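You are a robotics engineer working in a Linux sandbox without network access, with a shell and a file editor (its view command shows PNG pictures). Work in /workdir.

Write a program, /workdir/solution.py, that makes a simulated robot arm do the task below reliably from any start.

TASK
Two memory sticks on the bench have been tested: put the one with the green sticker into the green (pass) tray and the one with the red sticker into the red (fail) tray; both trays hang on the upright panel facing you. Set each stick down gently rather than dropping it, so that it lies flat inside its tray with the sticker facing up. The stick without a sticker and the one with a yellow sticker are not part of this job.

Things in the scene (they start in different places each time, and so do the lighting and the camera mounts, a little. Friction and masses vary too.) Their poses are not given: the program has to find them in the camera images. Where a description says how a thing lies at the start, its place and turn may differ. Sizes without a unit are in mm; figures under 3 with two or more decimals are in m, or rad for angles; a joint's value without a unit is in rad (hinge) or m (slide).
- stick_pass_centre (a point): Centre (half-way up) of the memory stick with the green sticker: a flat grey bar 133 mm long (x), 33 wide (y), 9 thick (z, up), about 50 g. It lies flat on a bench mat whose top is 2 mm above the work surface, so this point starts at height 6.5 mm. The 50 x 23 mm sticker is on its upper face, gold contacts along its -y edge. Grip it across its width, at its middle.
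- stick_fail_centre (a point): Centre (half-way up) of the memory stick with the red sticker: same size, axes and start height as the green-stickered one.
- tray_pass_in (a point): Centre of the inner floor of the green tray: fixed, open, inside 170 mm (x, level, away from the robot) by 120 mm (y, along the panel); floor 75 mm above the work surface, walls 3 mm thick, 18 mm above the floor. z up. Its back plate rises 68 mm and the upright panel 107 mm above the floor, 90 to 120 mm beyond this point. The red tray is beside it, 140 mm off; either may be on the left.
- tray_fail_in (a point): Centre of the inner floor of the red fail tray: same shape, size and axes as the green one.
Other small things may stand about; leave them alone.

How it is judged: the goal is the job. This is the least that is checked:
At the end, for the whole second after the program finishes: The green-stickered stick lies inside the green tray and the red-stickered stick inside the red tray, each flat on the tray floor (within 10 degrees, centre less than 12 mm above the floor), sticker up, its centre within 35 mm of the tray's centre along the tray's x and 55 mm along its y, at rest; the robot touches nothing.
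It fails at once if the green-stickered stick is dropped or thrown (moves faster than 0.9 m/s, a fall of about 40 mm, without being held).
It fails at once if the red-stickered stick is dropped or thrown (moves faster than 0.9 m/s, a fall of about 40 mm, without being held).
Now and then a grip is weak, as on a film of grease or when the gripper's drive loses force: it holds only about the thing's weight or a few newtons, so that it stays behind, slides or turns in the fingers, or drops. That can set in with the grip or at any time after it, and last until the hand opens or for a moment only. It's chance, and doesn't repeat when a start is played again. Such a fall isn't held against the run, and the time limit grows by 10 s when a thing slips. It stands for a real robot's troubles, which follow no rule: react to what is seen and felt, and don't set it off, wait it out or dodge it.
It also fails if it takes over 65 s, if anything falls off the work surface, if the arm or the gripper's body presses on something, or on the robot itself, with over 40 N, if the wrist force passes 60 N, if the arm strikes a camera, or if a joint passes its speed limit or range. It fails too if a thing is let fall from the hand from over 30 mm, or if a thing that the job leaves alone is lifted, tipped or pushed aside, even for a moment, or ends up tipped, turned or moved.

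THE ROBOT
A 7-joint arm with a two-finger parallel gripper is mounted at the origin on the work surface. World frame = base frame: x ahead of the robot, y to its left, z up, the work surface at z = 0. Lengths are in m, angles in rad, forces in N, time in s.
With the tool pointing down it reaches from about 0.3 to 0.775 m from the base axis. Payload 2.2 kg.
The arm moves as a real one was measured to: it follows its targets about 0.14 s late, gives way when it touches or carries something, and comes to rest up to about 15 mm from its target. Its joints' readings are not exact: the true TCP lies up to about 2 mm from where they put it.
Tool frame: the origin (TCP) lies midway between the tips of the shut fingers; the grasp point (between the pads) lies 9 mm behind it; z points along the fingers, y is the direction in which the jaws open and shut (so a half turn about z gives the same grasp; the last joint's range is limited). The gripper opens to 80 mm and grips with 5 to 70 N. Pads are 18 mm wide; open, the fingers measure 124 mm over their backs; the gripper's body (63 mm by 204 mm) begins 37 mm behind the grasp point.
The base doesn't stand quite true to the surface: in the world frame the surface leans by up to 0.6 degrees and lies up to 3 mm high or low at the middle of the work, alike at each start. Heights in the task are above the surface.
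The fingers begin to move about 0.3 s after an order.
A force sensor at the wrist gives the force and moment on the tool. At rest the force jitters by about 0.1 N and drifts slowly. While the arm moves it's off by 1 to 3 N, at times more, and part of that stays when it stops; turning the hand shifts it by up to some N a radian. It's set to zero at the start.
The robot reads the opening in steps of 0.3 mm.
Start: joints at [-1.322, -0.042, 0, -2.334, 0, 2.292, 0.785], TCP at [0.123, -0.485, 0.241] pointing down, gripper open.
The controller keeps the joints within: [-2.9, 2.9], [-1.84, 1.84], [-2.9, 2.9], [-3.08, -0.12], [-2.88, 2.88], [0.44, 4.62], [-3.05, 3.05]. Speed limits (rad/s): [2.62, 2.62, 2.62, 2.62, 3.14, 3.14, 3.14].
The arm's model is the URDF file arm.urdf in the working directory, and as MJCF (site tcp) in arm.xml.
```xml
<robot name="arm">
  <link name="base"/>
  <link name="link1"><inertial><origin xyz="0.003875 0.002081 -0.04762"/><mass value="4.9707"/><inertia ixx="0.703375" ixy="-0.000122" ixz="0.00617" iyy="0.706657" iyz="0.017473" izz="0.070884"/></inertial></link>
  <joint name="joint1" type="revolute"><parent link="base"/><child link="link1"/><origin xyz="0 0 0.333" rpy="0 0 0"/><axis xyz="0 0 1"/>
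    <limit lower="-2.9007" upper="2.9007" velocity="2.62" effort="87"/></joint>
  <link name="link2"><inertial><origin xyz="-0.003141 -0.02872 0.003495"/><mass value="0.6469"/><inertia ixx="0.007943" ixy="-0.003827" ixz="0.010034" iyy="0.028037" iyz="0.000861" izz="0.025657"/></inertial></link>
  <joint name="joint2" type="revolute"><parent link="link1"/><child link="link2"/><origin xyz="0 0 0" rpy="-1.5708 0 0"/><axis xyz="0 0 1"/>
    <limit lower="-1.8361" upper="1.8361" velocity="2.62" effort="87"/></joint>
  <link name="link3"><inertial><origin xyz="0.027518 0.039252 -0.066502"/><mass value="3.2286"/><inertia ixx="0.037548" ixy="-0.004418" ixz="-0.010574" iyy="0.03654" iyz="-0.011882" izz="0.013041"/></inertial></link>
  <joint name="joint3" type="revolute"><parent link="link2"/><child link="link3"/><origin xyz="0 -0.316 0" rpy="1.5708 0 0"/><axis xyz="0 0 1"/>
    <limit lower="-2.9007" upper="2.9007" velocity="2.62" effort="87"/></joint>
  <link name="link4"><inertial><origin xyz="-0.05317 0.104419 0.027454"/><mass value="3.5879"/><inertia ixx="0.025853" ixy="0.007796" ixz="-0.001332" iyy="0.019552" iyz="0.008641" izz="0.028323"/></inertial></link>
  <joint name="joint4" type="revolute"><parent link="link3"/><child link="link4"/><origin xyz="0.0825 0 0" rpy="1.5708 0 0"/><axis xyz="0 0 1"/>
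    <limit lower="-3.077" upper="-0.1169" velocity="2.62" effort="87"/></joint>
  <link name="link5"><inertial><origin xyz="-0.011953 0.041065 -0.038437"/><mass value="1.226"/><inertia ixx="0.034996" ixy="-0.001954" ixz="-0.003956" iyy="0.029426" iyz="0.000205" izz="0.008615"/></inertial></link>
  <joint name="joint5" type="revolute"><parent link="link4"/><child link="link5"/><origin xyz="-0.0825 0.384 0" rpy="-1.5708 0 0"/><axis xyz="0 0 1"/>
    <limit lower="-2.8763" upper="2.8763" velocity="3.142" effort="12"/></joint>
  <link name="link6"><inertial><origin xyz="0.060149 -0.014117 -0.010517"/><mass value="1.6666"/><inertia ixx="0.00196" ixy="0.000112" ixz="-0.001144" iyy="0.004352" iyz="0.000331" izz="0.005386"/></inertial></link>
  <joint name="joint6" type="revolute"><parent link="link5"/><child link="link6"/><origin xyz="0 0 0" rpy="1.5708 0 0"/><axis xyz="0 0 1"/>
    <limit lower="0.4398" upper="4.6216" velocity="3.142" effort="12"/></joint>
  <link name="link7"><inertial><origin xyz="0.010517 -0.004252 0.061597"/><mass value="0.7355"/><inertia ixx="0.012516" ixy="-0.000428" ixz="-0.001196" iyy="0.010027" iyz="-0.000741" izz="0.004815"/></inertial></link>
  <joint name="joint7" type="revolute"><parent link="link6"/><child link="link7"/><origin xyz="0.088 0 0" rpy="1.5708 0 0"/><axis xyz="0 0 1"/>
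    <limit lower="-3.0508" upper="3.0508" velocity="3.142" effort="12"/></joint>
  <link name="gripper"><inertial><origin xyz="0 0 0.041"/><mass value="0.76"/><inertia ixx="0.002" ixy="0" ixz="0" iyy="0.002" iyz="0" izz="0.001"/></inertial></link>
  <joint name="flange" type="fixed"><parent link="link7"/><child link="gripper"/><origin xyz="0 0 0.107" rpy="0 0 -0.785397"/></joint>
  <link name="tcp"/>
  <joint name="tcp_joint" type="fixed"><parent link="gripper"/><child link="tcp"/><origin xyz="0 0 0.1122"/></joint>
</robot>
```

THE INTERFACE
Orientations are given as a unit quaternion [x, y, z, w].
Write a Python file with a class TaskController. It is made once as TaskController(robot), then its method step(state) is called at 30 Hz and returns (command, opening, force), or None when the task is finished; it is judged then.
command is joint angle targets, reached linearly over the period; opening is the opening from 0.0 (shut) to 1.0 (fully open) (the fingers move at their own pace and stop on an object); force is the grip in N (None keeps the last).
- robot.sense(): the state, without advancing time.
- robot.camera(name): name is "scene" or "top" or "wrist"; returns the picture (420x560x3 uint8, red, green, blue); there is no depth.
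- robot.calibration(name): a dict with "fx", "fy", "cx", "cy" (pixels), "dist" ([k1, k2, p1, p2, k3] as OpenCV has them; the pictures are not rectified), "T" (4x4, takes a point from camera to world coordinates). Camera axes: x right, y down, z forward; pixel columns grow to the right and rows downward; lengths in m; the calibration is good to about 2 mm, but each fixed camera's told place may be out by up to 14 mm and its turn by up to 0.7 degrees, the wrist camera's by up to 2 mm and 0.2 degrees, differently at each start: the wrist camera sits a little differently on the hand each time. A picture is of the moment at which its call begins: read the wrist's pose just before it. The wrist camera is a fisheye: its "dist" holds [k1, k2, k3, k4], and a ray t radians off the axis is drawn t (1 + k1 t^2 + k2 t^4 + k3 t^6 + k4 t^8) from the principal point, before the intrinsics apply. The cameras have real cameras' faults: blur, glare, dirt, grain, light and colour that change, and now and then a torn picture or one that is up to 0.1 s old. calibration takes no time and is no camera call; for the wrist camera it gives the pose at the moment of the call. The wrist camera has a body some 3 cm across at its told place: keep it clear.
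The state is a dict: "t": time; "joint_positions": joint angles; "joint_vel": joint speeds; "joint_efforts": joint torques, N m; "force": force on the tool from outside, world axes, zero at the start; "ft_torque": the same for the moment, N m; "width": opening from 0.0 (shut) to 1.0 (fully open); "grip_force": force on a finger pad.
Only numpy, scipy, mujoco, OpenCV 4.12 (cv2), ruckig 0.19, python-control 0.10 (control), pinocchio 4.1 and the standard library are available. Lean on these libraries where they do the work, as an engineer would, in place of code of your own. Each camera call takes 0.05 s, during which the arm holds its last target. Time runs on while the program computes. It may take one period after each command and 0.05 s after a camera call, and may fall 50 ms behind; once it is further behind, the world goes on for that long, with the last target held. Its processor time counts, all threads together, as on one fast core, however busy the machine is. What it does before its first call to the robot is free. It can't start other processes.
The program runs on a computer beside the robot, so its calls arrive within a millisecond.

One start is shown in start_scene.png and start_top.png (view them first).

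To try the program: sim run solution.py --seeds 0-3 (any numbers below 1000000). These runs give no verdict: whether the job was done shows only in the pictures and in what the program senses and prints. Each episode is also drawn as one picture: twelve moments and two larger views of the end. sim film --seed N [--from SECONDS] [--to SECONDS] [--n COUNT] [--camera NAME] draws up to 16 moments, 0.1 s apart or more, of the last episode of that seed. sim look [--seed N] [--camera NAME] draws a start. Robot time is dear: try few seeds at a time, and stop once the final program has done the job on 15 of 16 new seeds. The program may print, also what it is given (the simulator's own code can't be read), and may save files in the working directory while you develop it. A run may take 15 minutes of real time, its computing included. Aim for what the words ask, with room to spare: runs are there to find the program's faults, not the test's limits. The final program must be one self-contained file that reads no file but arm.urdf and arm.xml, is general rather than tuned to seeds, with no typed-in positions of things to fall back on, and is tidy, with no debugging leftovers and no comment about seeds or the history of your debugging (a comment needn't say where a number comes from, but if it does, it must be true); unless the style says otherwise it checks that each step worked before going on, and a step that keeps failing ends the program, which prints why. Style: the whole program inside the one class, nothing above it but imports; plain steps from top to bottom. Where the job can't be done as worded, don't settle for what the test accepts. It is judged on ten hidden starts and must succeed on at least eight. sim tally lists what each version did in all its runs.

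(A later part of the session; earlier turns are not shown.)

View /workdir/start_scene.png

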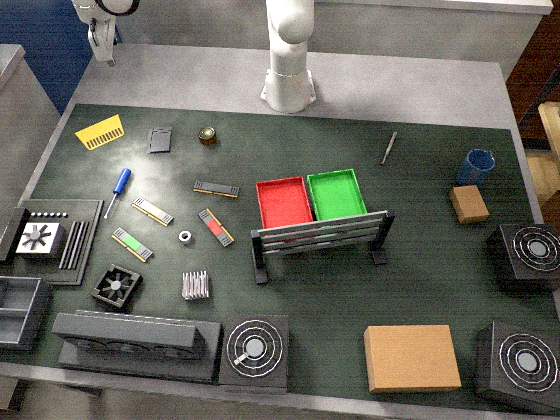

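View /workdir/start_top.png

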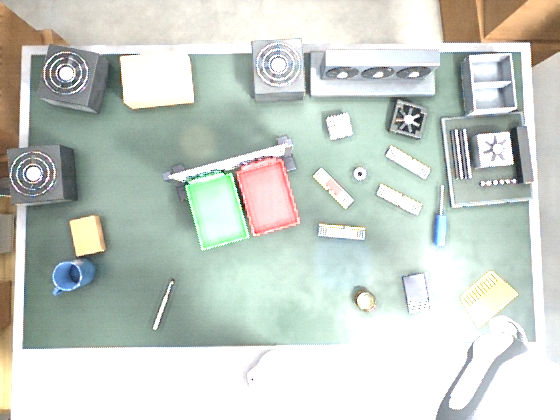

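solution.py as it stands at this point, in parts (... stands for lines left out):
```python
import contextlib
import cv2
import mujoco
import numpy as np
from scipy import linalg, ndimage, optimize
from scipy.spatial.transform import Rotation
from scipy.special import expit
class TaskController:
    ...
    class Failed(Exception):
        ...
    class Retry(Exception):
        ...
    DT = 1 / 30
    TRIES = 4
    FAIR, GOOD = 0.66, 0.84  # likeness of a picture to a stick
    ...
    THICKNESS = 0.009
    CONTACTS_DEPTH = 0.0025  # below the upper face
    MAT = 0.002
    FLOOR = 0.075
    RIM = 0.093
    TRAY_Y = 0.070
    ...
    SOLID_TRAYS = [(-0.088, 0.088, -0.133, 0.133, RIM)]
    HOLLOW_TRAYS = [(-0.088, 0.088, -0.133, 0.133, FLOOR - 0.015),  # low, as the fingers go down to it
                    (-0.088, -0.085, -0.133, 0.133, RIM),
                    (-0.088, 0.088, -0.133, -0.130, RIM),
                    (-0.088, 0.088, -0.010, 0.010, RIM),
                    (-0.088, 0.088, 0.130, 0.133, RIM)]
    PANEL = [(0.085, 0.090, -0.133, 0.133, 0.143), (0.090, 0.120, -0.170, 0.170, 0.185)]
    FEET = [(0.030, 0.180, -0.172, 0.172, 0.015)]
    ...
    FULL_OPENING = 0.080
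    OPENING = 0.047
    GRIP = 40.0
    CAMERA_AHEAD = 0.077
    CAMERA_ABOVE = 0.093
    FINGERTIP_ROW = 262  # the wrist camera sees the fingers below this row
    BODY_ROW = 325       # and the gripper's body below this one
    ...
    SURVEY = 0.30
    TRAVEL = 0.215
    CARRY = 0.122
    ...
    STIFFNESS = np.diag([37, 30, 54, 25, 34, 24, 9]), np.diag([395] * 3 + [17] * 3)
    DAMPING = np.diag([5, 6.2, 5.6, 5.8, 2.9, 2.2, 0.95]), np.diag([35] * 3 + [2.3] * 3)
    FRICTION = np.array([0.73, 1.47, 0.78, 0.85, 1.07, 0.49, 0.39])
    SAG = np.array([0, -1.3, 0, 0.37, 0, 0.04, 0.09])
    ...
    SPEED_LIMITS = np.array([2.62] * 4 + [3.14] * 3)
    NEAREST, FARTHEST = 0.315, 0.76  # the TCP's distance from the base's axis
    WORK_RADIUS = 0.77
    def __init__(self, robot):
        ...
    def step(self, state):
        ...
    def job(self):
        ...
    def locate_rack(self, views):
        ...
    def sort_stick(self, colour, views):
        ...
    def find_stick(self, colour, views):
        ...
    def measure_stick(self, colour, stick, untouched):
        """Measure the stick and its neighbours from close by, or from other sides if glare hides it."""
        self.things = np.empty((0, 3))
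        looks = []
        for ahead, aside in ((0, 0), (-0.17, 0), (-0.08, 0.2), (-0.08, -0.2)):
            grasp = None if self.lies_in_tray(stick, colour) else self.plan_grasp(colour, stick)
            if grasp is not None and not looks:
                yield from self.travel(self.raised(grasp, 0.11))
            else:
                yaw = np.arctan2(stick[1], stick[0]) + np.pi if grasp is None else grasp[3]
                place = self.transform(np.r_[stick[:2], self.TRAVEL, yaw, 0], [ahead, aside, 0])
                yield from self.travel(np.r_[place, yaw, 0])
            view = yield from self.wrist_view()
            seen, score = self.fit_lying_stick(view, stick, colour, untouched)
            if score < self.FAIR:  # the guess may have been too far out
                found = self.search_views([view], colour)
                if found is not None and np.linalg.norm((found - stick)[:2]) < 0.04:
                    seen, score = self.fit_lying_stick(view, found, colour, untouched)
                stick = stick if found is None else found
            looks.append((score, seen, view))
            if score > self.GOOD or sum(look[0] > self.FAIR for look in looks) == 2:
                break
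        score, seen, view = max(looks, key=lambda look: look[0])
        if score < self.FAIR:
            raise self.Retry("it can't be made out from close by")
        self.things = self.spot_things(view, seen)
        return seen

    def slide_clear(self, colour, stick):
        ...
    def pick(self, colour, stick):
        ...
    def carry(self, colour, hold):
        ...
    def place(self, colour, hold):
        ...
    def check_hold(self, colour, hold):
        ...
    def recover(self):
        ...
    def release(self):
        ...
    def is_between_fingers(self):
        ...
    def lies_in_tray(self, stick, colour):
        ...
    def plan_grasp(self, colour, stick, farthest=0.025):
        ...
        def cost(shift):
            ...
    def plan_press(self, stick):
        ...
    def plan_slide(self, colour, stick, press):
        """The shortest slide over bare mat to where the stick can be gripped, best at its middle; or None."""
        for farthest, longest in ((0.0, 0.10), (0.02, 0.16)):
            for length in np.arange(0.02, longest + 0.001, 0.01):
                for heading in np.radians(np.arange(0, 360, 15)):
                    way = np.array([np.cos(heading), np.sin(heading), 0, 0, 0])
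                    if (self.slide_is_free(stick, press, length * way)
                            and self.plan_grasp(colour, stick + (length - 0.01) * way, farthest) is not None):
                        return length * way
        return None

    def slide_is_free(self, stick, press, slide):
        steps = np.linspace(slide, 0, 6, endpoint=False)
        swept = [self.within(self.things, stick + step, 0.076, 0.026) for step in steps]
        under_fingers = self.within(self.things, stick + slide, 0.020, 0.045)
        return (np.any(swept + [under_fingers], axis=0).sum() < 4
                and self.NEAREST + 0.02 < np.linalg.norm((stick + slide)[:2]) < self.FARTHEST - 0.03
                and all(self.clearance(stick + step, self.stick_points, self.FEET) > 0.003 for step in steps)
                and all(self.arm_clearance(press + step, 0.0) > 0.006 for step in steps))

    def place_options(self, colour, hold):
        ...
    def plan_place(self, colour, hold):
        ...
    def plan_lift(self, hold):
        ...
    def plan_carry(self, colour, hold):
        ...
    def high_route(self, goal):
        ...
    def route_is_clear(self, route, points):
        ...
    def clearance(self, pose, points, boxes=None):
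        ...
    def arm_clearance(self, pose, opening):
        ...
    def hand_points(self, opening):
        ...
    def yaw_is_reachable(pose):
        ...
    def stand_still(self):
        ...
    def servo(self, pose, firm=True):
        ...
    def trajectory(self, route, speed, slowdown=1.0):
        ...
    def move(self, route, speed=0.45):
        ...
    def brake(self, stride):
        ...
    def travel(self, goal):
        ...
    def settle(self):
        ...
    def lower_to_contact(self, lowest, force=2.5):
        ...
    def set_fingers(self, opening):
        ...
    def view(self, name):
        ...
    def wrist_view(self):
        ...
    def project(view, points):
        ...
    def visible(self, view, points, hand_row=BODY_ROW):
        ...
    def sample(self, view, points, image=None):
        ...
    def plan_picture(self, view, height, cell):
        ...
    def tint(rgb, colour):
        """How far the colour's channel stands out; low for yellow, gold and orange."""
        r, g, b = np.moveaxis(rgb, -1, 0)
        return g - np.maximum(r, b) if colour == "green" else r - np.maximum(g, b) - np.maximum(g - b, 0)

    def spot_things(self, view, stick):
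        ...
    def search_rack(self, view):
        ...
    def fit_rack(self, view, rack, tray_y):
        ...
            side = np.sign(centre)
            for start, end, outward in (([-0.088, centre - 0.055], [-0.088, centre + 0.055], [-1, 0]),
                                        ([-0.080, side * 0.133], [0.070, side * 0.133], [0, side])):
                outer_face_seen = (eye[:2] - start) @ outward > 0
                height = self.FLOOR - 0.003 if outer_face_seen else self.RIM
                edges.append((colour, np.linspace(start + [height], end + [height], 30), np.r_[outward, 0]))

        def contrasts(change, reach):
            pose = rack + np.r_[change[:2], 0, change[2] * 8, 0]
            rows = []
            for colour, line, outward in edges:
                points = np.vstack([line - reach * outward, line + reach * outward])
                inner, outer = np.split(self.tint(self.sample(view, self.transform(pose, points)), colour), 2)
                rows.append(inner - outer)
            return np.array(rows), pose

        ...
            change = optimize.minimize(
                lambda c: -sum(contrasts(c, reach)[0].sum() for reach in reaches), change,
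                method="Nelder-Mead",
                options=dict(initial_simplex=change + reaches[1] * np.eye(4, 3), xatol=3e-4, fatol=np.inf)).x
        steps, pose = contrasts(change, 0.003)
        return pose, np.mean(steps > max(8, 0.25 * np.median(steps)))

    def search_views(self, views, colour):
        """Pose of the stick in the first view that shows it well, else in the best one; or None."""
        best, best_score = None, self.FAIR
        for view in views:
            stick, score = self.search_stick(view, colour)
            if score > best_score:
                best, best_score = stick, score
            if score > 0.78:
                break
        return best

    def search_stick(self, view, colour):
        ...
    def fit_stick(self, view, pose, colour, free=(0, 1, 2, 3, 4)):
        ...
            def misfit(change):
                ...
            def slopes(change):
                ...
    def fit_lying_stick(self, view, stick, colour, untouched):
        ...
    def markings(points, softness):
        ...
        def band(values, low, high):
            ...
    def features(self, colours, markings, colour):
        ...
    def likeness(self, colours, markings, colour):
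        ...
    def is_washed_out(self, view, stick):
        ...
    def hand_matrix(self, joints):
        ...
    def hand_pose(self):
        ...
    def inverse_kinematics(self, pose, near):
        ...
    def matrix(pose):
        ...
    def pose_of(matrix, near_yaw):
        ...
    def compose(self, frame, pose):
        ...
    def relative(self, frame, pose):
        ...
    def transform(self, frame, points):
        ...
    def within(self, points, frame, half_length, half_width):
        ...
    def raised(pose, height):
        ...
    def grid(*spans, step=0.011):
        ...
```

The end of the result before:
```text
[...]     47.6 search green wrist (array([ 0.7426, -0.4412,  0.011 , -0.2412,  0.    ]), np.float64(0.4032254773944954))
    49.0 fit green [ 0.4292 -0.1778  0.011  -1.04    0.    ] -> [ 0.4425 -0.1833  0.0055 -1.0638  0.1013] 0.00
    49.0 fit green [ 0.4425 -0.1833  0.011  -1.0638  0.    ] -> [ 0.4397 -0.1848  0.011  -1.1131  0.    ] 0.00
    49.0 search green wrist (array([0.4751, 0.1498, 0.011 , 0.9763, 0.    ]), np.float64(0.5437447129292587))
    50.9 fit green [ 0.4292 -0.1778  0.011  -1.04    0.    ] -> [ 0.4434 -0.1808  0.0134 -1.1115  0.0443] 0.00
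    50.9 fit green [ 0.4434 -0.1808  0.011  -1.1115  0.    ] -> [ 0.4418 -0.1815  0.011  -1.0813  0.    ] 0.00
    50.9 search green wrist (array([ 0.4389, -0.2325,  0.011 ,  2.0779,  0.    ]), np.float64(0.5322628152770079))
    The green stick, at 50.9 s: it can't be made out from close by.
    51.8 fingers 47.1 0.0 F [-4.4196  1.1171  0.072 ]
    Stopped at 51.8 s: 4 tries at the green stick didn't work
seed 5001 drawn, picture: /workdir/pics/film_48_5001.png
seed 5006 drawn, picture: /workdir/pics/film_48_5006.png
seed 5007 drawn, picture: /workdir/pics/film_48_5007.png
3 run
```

```bash
cd /workdir && sim tally | tail -8; ls -t data | head -4; cat plot.py; cat wrap.txt; python3 plot.py -1; ls -t /tmp/bash_jobs.*/ | head
```

View /workdir/m.png

```text
version 14, dev.py: 1 runs, on seeds 201; peak wrist force 11 N, highest fall 24 mm, largest shift of a thing to be left alone 0 mm
version 15, dev.py: 1 runs, on seeds 204; peak wrist force 16 N, highest fall 30 mm, largest shift of a thing to be left alone 0 mm
version 16, dev.py: 1 runs, on seeds 157; peak wrist force 27 N, highest fall 0 mm, largest shift of a thing to be left alone 0 mm
version 17, dev.py: 2 runs, on seeds 157,164; peak wrist force 11 N, highest fall 0 mm, largest shift of a thing to be left alone 0 mm
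version 18, solution.py: 8 runs, on seeds 5000-5007; peak wrist force 11 N, highest fall 0 mm, largest shift of a thing to be left alone 0 mm
version 19, dev.py: 3 runs, on seeds 5001,5006-5007; peak wrist force 10 N, highest fall 0 mm, largest shift of a thing to be left alone 0 mm
version 20, dev.py: 3 runs, on seeds 5001,5006-5007; peak wrist force 11 N, highest fall 0 mm, largest shift of a thing to be left alone 0 mm
The program as it stands hasn't run.
run_1799224532069.pkl
run_1799224504407.pkl
run_1799224447082.pkl
run_1799223991122.pkl
import pickle,glob,sys,numpy as np,matplotlib; matplotlib.use('Agg'); import matplotlib.pyplot as plt
log,views,fits=pickle.load(open(sorted(glob.glob('data/run*'))[int(sys.argv[1])],'rb'))
t=np.array([l[0]['t'] for l in log]); P=np.array([l[2] for l in log]); H=np.array([l[3] for l in log])
Pd=np.array([np.interp(t-.085,t,P[:,j]) for j in range(5)]).T
f,a=plt.subplots(6,1,figsize=(19,14),sharex=True)
a[0].plot(t,H[:,:3]); a[1].plot(t,(H-Pd)[:,:3]*1000); a[1].set_ylim(-10,10); a[2].plot(t,np.degrees((H-Pd)[:,3:])); a[3].plot(t,[l[0]['force'] for l in log])
a[4].plot(t,[(l[0]['width']*80,l[0]['grip_force']) for l in log]); a[5].plot(t,[l[4] for l in log]); a[5].legend(range(1,8))
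for x in a: x.grid()
if len(sys.argv)>2: a[0].set_xlim(float(sys.argv[2]),float(sys.argv[3]))
plt.tight_layout(); plt.savefig('p.png')
import cv2
ims=[cv2.putText(v['image'][...,::-1].copy(),'%.1f'%v['t'],(5,410),0,1,(0,0,255),2) for v in views if v['name']=='wrist'][:16]
while len(ims)%4: ims.append(ims[0]*0)
cv2.imwrite('m.png',cv2.resize(np.vstack([np.hstack(ims[i:i+4]) for i in range(0,len(ims),4)]),None,fx=.85,fy=.85))

import pickle,time as _t
Base=TaskController
class TaskController(Base):
    def __init__(s,r):
        super().__init__(r); s.log=[]; s.views=[]; s.fits=[]; np.set_printoptions(precision=4,suppress=True,linewidth=200)
    def step(s,st):
        try: o=super().step(st)
        except Exception:
            import traceback; print(traceback.format_exc()); o=None
        if o is None: pickle.dump((s.log,s.views,s.fits),open(f'data/run_{int(_t.time()*1000)}.pkl','wb'))
        else: s.log.append((st,o,s.pose.copy(),s.hand_pose(),s.trim.copy()))
        return o
    def view(s,n):
        v=super().view(n); s.views.append(dict(v,t=s.state['t'],image=v['image'].astype('u1'))); return v
    def fit_stick(s,v,p,c,free=(0,1,2,3,4)):
        r=super().fit_stick(v,p,c,free)
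        if not getattr(s,'ins',0): print(f"{s.state['t']:.1f} fit {c} {p} -> {r[0]} {r[1]:.2f}"); s.fits.append((dict(v,image=v['image'].astype('u1')),p,r))
        return r
    def search_stick(s,v,c):
        s.ins=1; r=super().search_stick(v,c); s.ins=0; print(f"{s.state['t']:.1f} search {c} {v['name']} {r}"); return r
    def fit_rack(s,v,r,ty):
        o=super().fit_rack(v,r,ty); print(f"{s.state['t']:.1f} rack {r} {o} {ty}"); return o
    def lower_to_contact(s,lo,force=2.5):
        o=yield from super().lower_to_contact(lo,force); print(f"{s.state['t']:.1f} contact {o} low {lo:.4f} at {s.hand_pose()} err {s.hand_pose()-s.pose}"); return o
    def set_fingers(s,op):
        yield from super().set_fingers(op); print(f"{s.state['t']:.1f} fingers {s.state['width']*80:.1f} {s.state['grip_force']:.1f} F {s.state['force']}")
    def plan_press(s,*a):
        r=super().plan_press(*a); print('press',r,'stick',a[0]); return r
    def plan_slide(s,*a):
        r=super().plan_slide(*a); print('slide',r); return r
    def pick(s,c,st):
        g=s.plan_grasp(c,st)
        if g is not None: print('hold',s.relative(g,st),'things near',s.within(s.things,st,.04,.05).sum())
        return (yield from super().pick(c,st))
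9c594fc83e20
```

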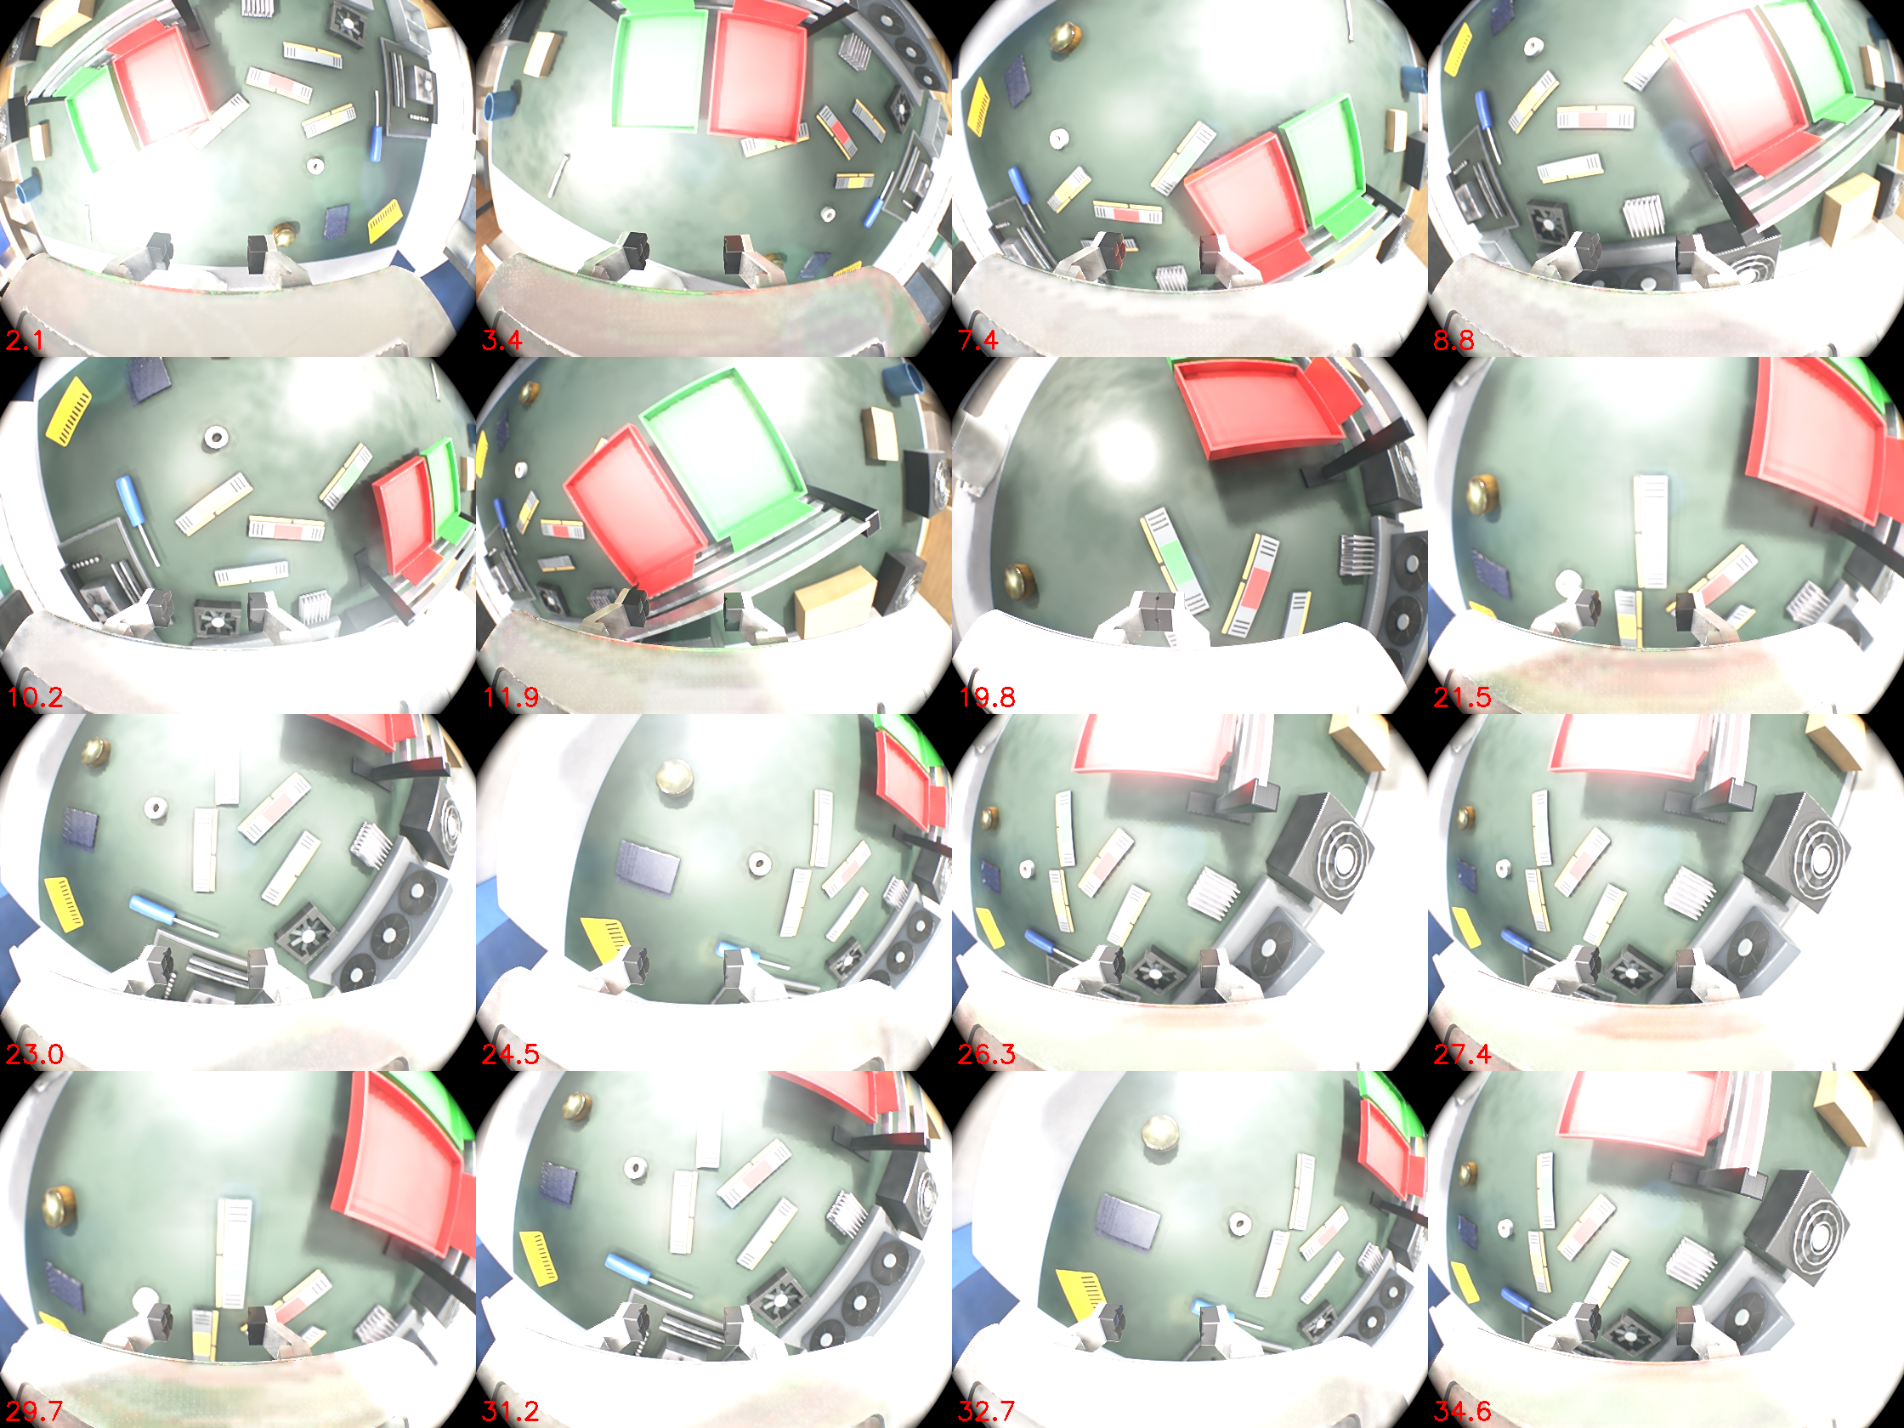

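```bash
cd /workdir && python3 - <<'E'
import pickle,glob,numpy as np
np.set_printoptions(precision=3,suppress=True)
for f in sorted(glob.glob('data/run*'))[-3:-1]:
    log,views,fits=pickle.load(open(f,'rb'))
    print(f,log[-1][0]['t'])
    for v,p,r in fits: print(v['name'],p,r[0],round(r[1],2))
E
cat o7.py; cat ed.py; sim tally | head -20
```

View /workdir/pics/film_48_5006.png

View /workdir/pics/film_48_5001.png

```text
data/run_1799224447082.pkl 34.3583
wrist [ 0.409 -0.366  0.011 -1.62   0.   ] [ 0.427 -0.381  0.011 -1.53   0.   ] 0.0
wrist [ 0.409 -0.366  0.011 -1.62   0.   ] [ 0.417 -0.382  0.011 -1.625  0.   ] 0.95
wrist [ 0.    -0.     0.009 -3.142 -0.   ] [ 0.003  0.003  0.009 -3.149  0.   ] 0.67
wrist [ 0.     0.     0.009 -3.142 -0.7  ] [ 0.008  0.002  0.009 -2.978 -0.49 ] 0.56
wrist [ 0.     0.     0.009 -3.142 -0.3  ] [ 0.002  0.003  0.009 -3.12  -0.115] 0.7
wrist [ 0.     0.     0.009 -3.142  0.3  ] [ 0.011  0.003  0.009 -3.307  0.441] 0.63
wrist [ 0.     0.     0.009 -3.142  0.7  ] [ 0.012  0.004  0.009 -3.38   0.568] 0.66
wrist [ 0.    -0.     0.009 -3.142 -0.   ] [-0.004  0.002  0.009 -3.158  0.   ] 0.66
wrist [ 0.     0.     0.009 -3.142 -0.7  ] [-0.009  0.002  0.009 -3.101 -0.154] 0.69
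wrist [ 0.     0.     0.009 -3.142 -0.3  ] [-0.004  0.002  0.009 -3.104 -0.143] 0.57
wrist [ 0.     0.     0.009 -3.142  0.3  ] [-0.015  0.002  0.009 -3.269  0.389] 0.72
wrist [ 0.     0.     0.009 -3.142  0.7  ] [-0.014  0.002  0.009 -3.272  0.399] 0.72
wrist [ 0.636  0.186  0.081  0.311 -0.001] [0.635 0.184 0.079 0.305 0.077] 0.85
wrist [0.635 0.184 0.084 0.305 0.   ] [0.635 0.185 0.084 0.314 0.   ] 0.78
wrist [ 0.536 -0.074  0.011 -2.786  0.   ] [ 0.539 -0.076  0.011 -2.788  0.   ] 0.79
wrist [ 0.536 -0.074  0.011 -2.786  0.   ] [ 0.541 -0.075  0.011 -2.786  0.   ] 0.9
wrist [-0.    -0.     0.009 -6.283  0.   ] [ 0.003  0.001  0.009 -6.273  0.   ] 0.8
wrist [ 0.     0.     0.009 -6.283 -0.7  ] [-0.012  0.001  0.009 -6.28  -0.4  ] 0.69
wrist [ 0.     0.     0.009 -6.283 -0.3  ] [-0.012  0.001  0.009 -6.281 -0.42 ] 0.7
wrist [ 0.     0.     0.009 -6.283  0.3  ] [-0.003  0.001  0.009 -6.272  0.242] 0.64
wrist [ 0.     0.     0.009 -6.283  0.7  ] [-0.002  0.001  0.009 -6.258  0.583] 0.69
wrist [-0.    -0.     0.009 -6.283  0.   ] [ 0.003  0.001  0.009 -6.283  0.   ] 0.86
wrist [ 0.593  0.32   0.081 -2.832  0.   ] [ 0.59   0.318  0.078 -2.831 -0.059] 0.84
wrist [ 0.59   0.318  0.084 -2.831  0.   ] [ 0.59   0.318  0.084 -2.829  0.   ] 0.83
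data/run_1799224504407.pkl 51.9583
wrist [ 0.58  -0.362  0.011 -2.883  0.   ] [ 0.582 -0.364  0.011 -2.889  0.   ] 0.89
wrist [ 0.573 -0.327  0.011 -2.884  0.   ] [ 0.574 -0.328  0.007 -2.883 -0.04 ] 0.92
wrist [ 0.574 -0.328  0.011 -2.883  0.   ] [ 0.575 -0.328  0.011 -2.886  0.   ] 0.92
wrist [ 0.     0.     0.009 -3.142 -0.   ] [-0.002  0.     0.009 -3.137  0.   ] 0.85
wrist [ 0.     0.     0.009 -3.142  0.   ] [-0.002  0.     0.009 -3.139  0.   ] 0.92
wrist [ 0.482  0.181  0.082  0.338 -0.001] [ 0.483  0.182  0.084  0.338 -0.003] 0.94
wrist [0.483 0.182 0.084 0.338 0.   ] [0.483 0.182 0.084 0.337 0.   ] 0.94
wrist [ 0.457 -0.405  0.011 -1.844  0.   ] [ 0.455 -0.39   0.011 -1.858  0.   ] 0.76
wrist [ 0.457 -0.405  0.011 -1.844  0.   ] [ 0.455 -0.393  0.011 -1.857  0.   ] 0.94
wrist [ 0.457 -0.392  0.011 -1.859  0.   ] [ 0.456 -0.393  0.006 -1.852 -0.06 ] 0.0
wrist [ 0.456 -0.393  0.011 -1.852  0.   ] [ 0.457 -0.392  0.011 -1.858  0.   ] 0.0
wrist [ 0.457 -0.392  0.011 -1.859  0.   ] [ 0.457 -0.394  0.013 -1.856 -0.012] 0.95
wrist [ 0.457 -0.394  0.011 -1.856  0.   ] [ 0.457 -0.394  0.011 -1.857  0.   ] 0.95
wrist [ 0.    -0.     0.009 -3.142 -0.   ] [ 0.002  0.     0.009 -3.135  0.   ] 0.69
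wrist [ 0.     0.     0.009 -3.142 -0.7  ] [-0.009  0.001  0.009 -2.77  -0.872] 0.66
wrist [ 0.     0.     0.009 -3.142 -0.3  ] [-0.006  0.     0.009 -2.966 -0.526] 0.68
wrist [ 0.     0.     0.009 -3.142  0.3  ] [-0.01   0.     0.009 -3.211  0.262] 0.68
wrist [ 0.     0.     0.009 -3.142  0.7  ] [-0.003  0.001  0.009 -3.407  0.677] 0.38
wrist [ 0.    -0.     0.009 -3.142 -0.   ] [ 0.001  0.     0.009 -3.14   0.   ] 0.9
wrist [ 0.435  0.313  0.082  0.338 -0.   ] [ 0.434  0.313  0.084  0.338 -0.006] 0.93
wrist [0.434 0.313 0.084 0.338 0.   ] [0.434 0.313 0.084 0.337 0.   ] 0.93
wrist [0.481 0.184 0.084 0.347 0.   ] [ 0.483  0.183  0.085  0.339 -0.   ] 0.94
wrist [0.483 0.183 0.084 0.339 0.   ] [0.483 0.182 0.084 0.338 0.   ] 0.94
# search on every recorded survey view, against the close-up result of the same run
import pickle,glob,numpy as np
from solution import TaskController as TC
from multiprocessing import Pool
def one(f):
    c=TC(None); log,V,fits=pickle.load(open(f,'rb')); V=[dict(v,image=v['image'].astype('f4')) for v in V[:4]]
    if len(V)<4: return []
    m=max((c.search_rack(v) for v in V[:3]),key=lambda m:m[0]); c.tray_y=m[2]; c.rack,sh=c.fit_rack(V[3],m[1],m[2]); out=[]
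    for col in('green','red'):
        R=[c.search_stick(v,col) for v in V]; b=max(R,key=lambda r:r[1])
        for v,(p,s) in zip(V,R): out.append((v['name'],s,p is not None and np.linalg.norm((p-b[0])[:2])<.04,b[1],sh))
    return out
with Pool(4) as P: R=sum(P.map(one,sorted(glob.glob('data/run*'))),[])
for n in('scene','top','wrist'):
    print(n,'agree',np.percentile([r[1] for r in R if r[0]==n and r[2]],[0,10,50]).round(2),'others',np.sort([r[1] for r in R if r[0]==n and not r[2]])[-6:].round(2))
print('best',np.sort([r[3] for r in R])[::4][:6].round(2),'rack share',np.sort([r[4] for r in R])[::8][:5].round(2))
s=open('solution.py').read()
def rep(a,b):
    global s
    assert a in s,a
    s=s.replace(a,b)
def block(a,b,new):
    global s
    i=s.index(a); j=s.index(b,i); s=s[:i]+new+s[j:]
def save(): open('solution.py','w').write(s)
versions 1-8: 15 runs
version 9, dev.py: 8 runs, on seeds 200-207; peak wrist force 12 N, highest fall 0 mm, largest shift of a thing to be left alone 0 mm
version 10, dev.py: 3 runs, on seeds 117,205,207; peak wrist force 13 N, highest fall 0 mm, largest shift of a thing to be left alone 0 mm
version 11, dev.py: 1 runs, on seeds 202; peak wrist force 15 N, highest fall 82 mm, largest shift of a thing to be left alone 0 mm
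version 12, dev.py: 1 runs, on seeds 203; peak wrist force 15 N, highest fall 110 mm, largest shift of a thing to be left alone 0 mm
version 13, dev.py: 1 runs, on seeds 200; peak wrist force 9 N, highest fall 23 mm, largest shift of a thing to be left alone 0 mm
version 14, dev.py: 1 runs, on seeds 201; peak wrist force 11 N, highest fall 24 mm, largest shift of a thing to be left alone 0 mm
version 15, dev.py: 1 runs, on seeds 204; peak wrist force 16 N, highest fall 30 mm, largest shift of a thing to be left alone 0 mm
version 16, dev.py: 1 runs, on seeds 157; peak wrist force 27 N, highest fall 0 mm, largest shift of a thing to be left alone 0 mm
version 17, dev.py: 2 runs, on seeds 157,164; peak wrist force 11 N, highest fall 0 mm, largest shift of a thing to be left alone 0 mm
version 18, solution.py: 8 runs, on seeds 5000-5007; peak wrist force 11 N, highest fall 0 mm, largest shift of a thing to be left alone 0 mm
version 19, dev.py: 3 runs, on seeds 5001,5006-5007; peak wrist force 10 N, highest fall 0 mm, largest shift of a thing to be left alone 0 mm
version 20, dev.py: 3 runs, on seeds 5001,5006-5007; peak wrist force 11 N, highest fall 0 mm, largest shift of a thing to be left alone 0 mm
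The program as it stands hasn't run.
```

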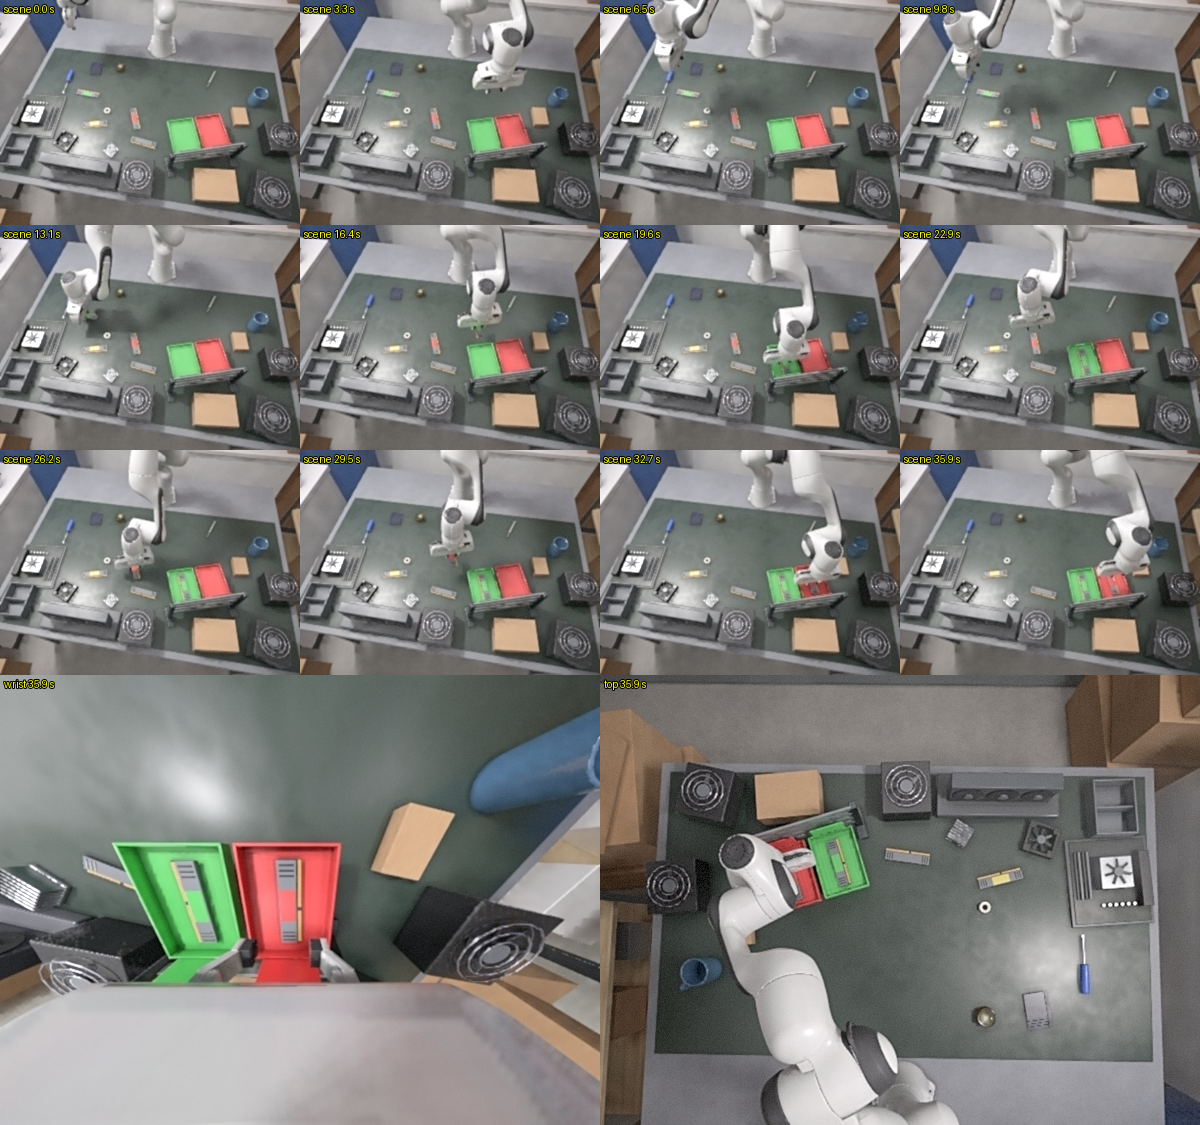

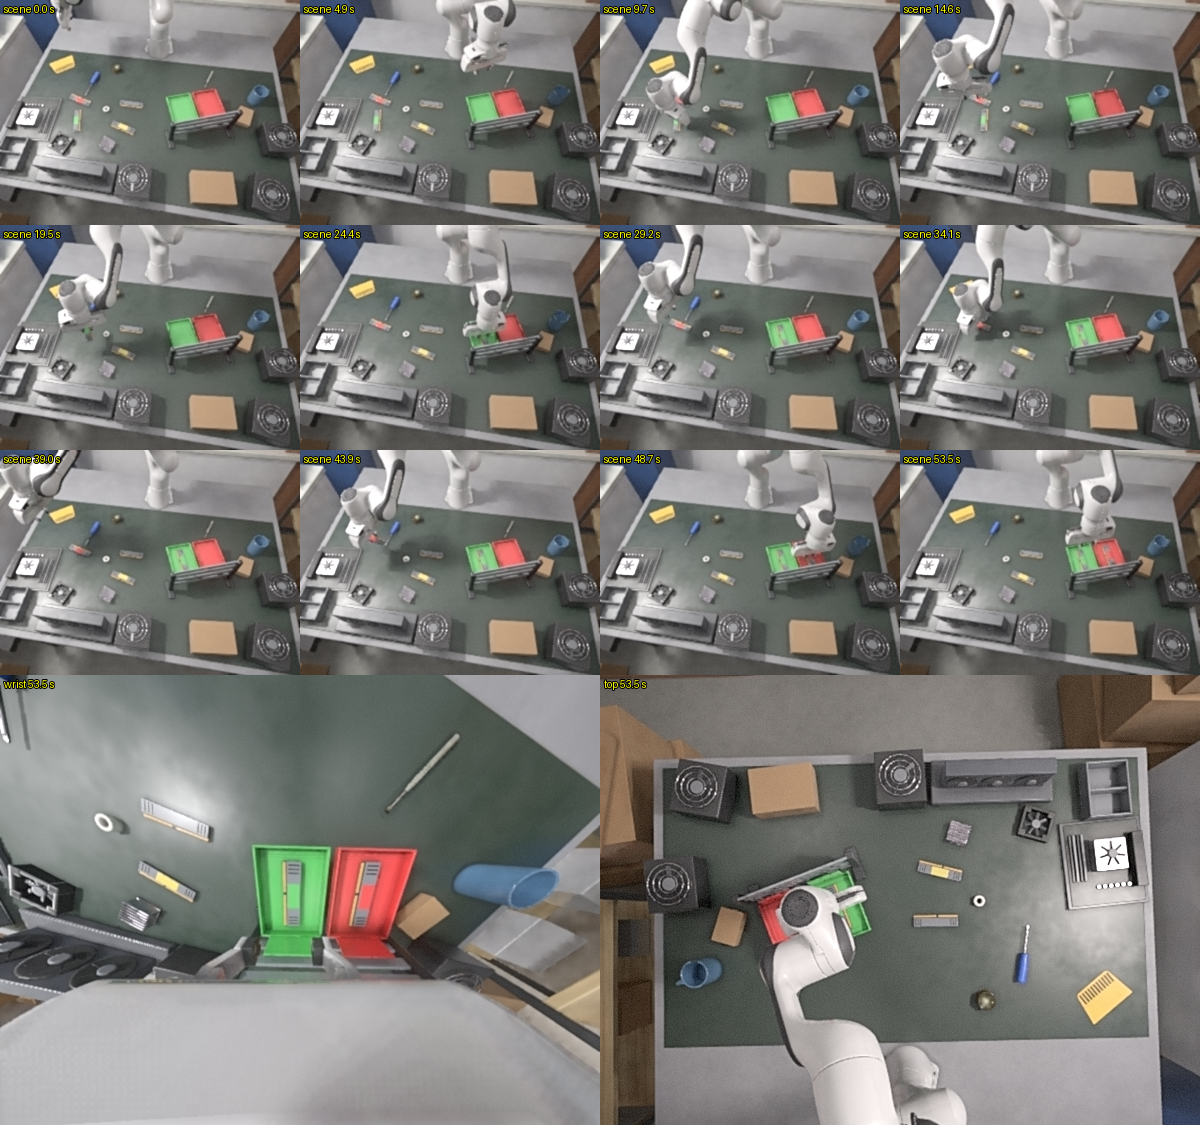

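```bash
cd /workdir && cp solution.py v20.py && cat > e16.py <<'E'
exec(open('ed.py').read())
rep('''            if score < self.FAIR:  # the guess may have been too far out
''','''            if score < self.FAIR:
                seen, score = self.fit_glaring_stick(view, stick)
            if score < self.FAIR:  # the guess may have been too far out
''')
rep('''        """How far the colour's channel stands out; low for yellow, gold and orange."""
        r, g, b = np.moveaxis(rgb, -1, 0)
''','''        """How far the colour stands out; red and green are low for yellow, gold and orange."""
        r, g, b = np.moveaxis(rgb, -1, 0)
        if colour == "white":
            return (r + g) / 2
''')
block('''
        def contrasts(change, reach):''','''    def search_views''','''        pose, confirmed = self.fit_edges(view, rack, edges)
        return pose, confirmed.mean()

    def fit_glaring_stick(self, view, stick):
        """Fit a stick that glare has turned white by its outline: the pose and the share of edge confirmed."""
        corners = np.array([[1, 1, 0], [-1, 1, 0], [-1, -1, 0], [1, -1, 0]]) * [0.0665, 0.0165, 0]
        edges = [("white", np.linspace(start, end, 32)[1:-1], np.sign(start + end))
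                 for start, end in zip(corners, np.roll(corners, 1, axis=0))]
        pose, confirmed = self.fit_edges(view, stick, edges)
        same_stick = np.linalg.norm((pose - stick)[:2]) < 0.03 and abs(pose[3] - stick[3]) < 0.3
        in_sight = self.visible(view, self.transform(pose, corners)).all()
        if same_stick and in_sight and confirmed.min() > 0.7 and self.is_washed_out(view, pose):
            return pose, confirmed.mean()
        return stick, 0.0

    def fit_edges(self, view, guess, edges):
        """Shift and turn the pose until each edge's colour ends there: the pose and each edge's share confirmed."""
        def contrasts(change, reach):
            pose = guess + np.r_[change[:2], 0, change[2] * 8, 0]
            rows = []
            for colour, line, outward in edges:
                points = np.vstack([line - reach * outward, line + reach * outward])
                inner, outer = np.split(self.tint(self.sample(view, self.transform(pose, points)), colour), 2)
                rows.append(inner - outer)
            return np.array(rows), pose

        change = np.zeros(3)
        for reaches in ((0.004, 0.010, 0.018, 0.028), (0.002, 0.005), (0.001, 0.002)):
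            change = optimize.minimize(
                lambda c: -sum(contrasts(c, reach)[0].sum() for reach in reaches), change,
                method="Nelder-Mead",
                options=dict(initial_simplex=change + reaches[1] * np.eye(4, 3), xatol=3e-4, fatol=np.inf)).x
        steps, pose = contrasts(change, 0.003)
        return pose, np.mean(steps > max(8, 0.25 * np.median(steps)), axis=1)

''')
rep('''        for farthest, longest in ((0.0, 0.10), (0.02, 0.16)):''','''        for farthest, longest, stray in ((0.0, 0.10, 0.2), (0.02, 0.16, 0.2), (0.02, 0.16, 0.0)):''')
rep("press, length * way)\n","press, length * way, stray)\n")
rep('''    def slide_is_free(self, stick, press, slide):
        steps = np.linspace(slide, 0, 6, endpoint=False)
        swept = [self.within(self.things, stick + step, 0.076, 0.026) for step in steps]
''','''    def slide_is_free(self, stick, press, slide, stray):
        """Whether nothing is in the way, even if the stick's ends stray by the given share of the distance."""
        steps = np.linspace(slide, 0, 6, endpoint=False)
        margins = 0.0095 + stray * np.linalg.norm(steps, axis=1)
        swept = [self.within(self.things, stick + step, 0.0665 + margin, 0.0165 + margin)
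                 for step, margin in zip(steps, margins)]
''')
save()
E
python3 e16.py; awk 'length>120' solution.py
cat > o8.py <<'E'
import pickle,glob,time,numpy as np
from solution import TaskController as TC
from multiprocessing import Pool
np.set_printoptions(precision=3,suppress=True,linewidth=200)
def one(f):
    c=TC(None); log,V,fits=pickle.load(open(f,'rb')); rng=np.random.default_rng(0); out=[]
    fits=[x for x in fits if abs(x[2][0][2]-.011)<1e-6 and x[1][0]>.2]
    good=[r[0] for v,p,r in fits if r[1]>.8]
    if f.endswith('532069.pkl'): good=[np.array([.4659,-.0911,.011,-.8166,0]),np.array([.4425,-.181,.011,-1.078,0])]
    for v,p,r in fits:
        g=[q for q in good if np.linalg.norm((q-p)[:2])<.03]
        if not g: continue
        q=min(g,key=lambda q:np.linalg.norm((q-p)[:2])); v=dict(v,image=v['image'].astype('f4'))
        if not c.is_washed_out(v,q): continue
        for k in range(4):
            s=p+k/3*np.r_[rng.normal(0,.012,2),0,rng.normal(0,.08),0]; s[2]=.011; s[4]=0
            t=time.process_time(); o,sc=c.fit_glaring_stick(v,s); t=time.process_time()-t
            e=c.relative(q,o); e[3]=(e[3]+np.pi/2)%np.pi-np.pi/2
            out.append((f[-10:],round(r[1],2),k,round(sc,2),e[[0,1,3]]*1000,round(t,2)))
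    return out
with Pool(4) as P: R=sum(P.map(one,sorted(glob.glob('data/run*'))),[])
for r in R:
    if r[2]==0 and r[1]<.66: print(r)
A=[r for r in R if r[3]>0]; print(len(R),len(A),np.percentile(np.abs([r[4] for r in A]),[50,90,100],axis=0))
E
python3 o8.py
```

```text
('701587.pkl', 0.0, 0, 0.0, array([-2.104, -4.058,  3.633]), 0.7)
('822319.pkl', 0.0, 0, 0.0, array([ 3.053,  1.467, -3.631]), 0.84)
('304968.pkl', np.float64(0.51), 0, 0.0, array([2.537, 4.052, 6.218]), 0.35)
('980676.pkl', 0.0, 0, 0.0, array([-2.141, -4.047,  4.076]), 0.31)
('916921.pkl', 0.0, 0, 0.0, array([ -7.878, -11.764,  33.823]), 0.32)
('447082.pkl', 0.0, 0, 0.0, array([-15.632,  -8.221,   5.05 ]), 0.48)
('504407.pkl', 0.0, 0, 0.0, array([-0.239,  0.938,  4.904]), 0.28)
('532069.pkl', 0.0, 0, np.float64(1.0), array([ -3.407,   1.889, -31.828]), 0.3)
('532069.pkl', 0.0, 0, 0.0, array([ -4.988,  -6.125, -24.383]), 0.39)
('532069.pkl', 0.0, 0, 0.0, array([   2.31 ,   19.266, -392.631]), 0.47)
('532069.pkl', 0.0, 0, np.float64(1.0), array([-0.431,  3.218,  2.796]), 0.23)
('532069.pkl', 0.0, 0, 0.0, array([   1.233,   17.961, -370.686]), 0.47)
('532069.pkl', 0.0, 0, np.float64(1.0), array([-0.512,  2.867,  3.536]), 0.29)
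('532069.pkl', 0.0, 0, 0.0, array([-5.748, -0.325,  3.954]), 0.4)
('532069.pkl', 0.0, 0, np.float64(0.99), array([-0.312,  3.234, -1.214]), 0.49)
('532069.pkl', 0.0, 0, 0.0, array([ 2.067, -1.094, 14.216]), 0.44)
('532069.pkl', 0.0, 0, np.float64(0.99), array([-0.081,  2.796,  4.301]), 0.38)
160 42 [[ 0.69   1.89   2.894]
 [ 2.005  3.214 32.712]
 [ 3.42   3.246 37.478]]
```

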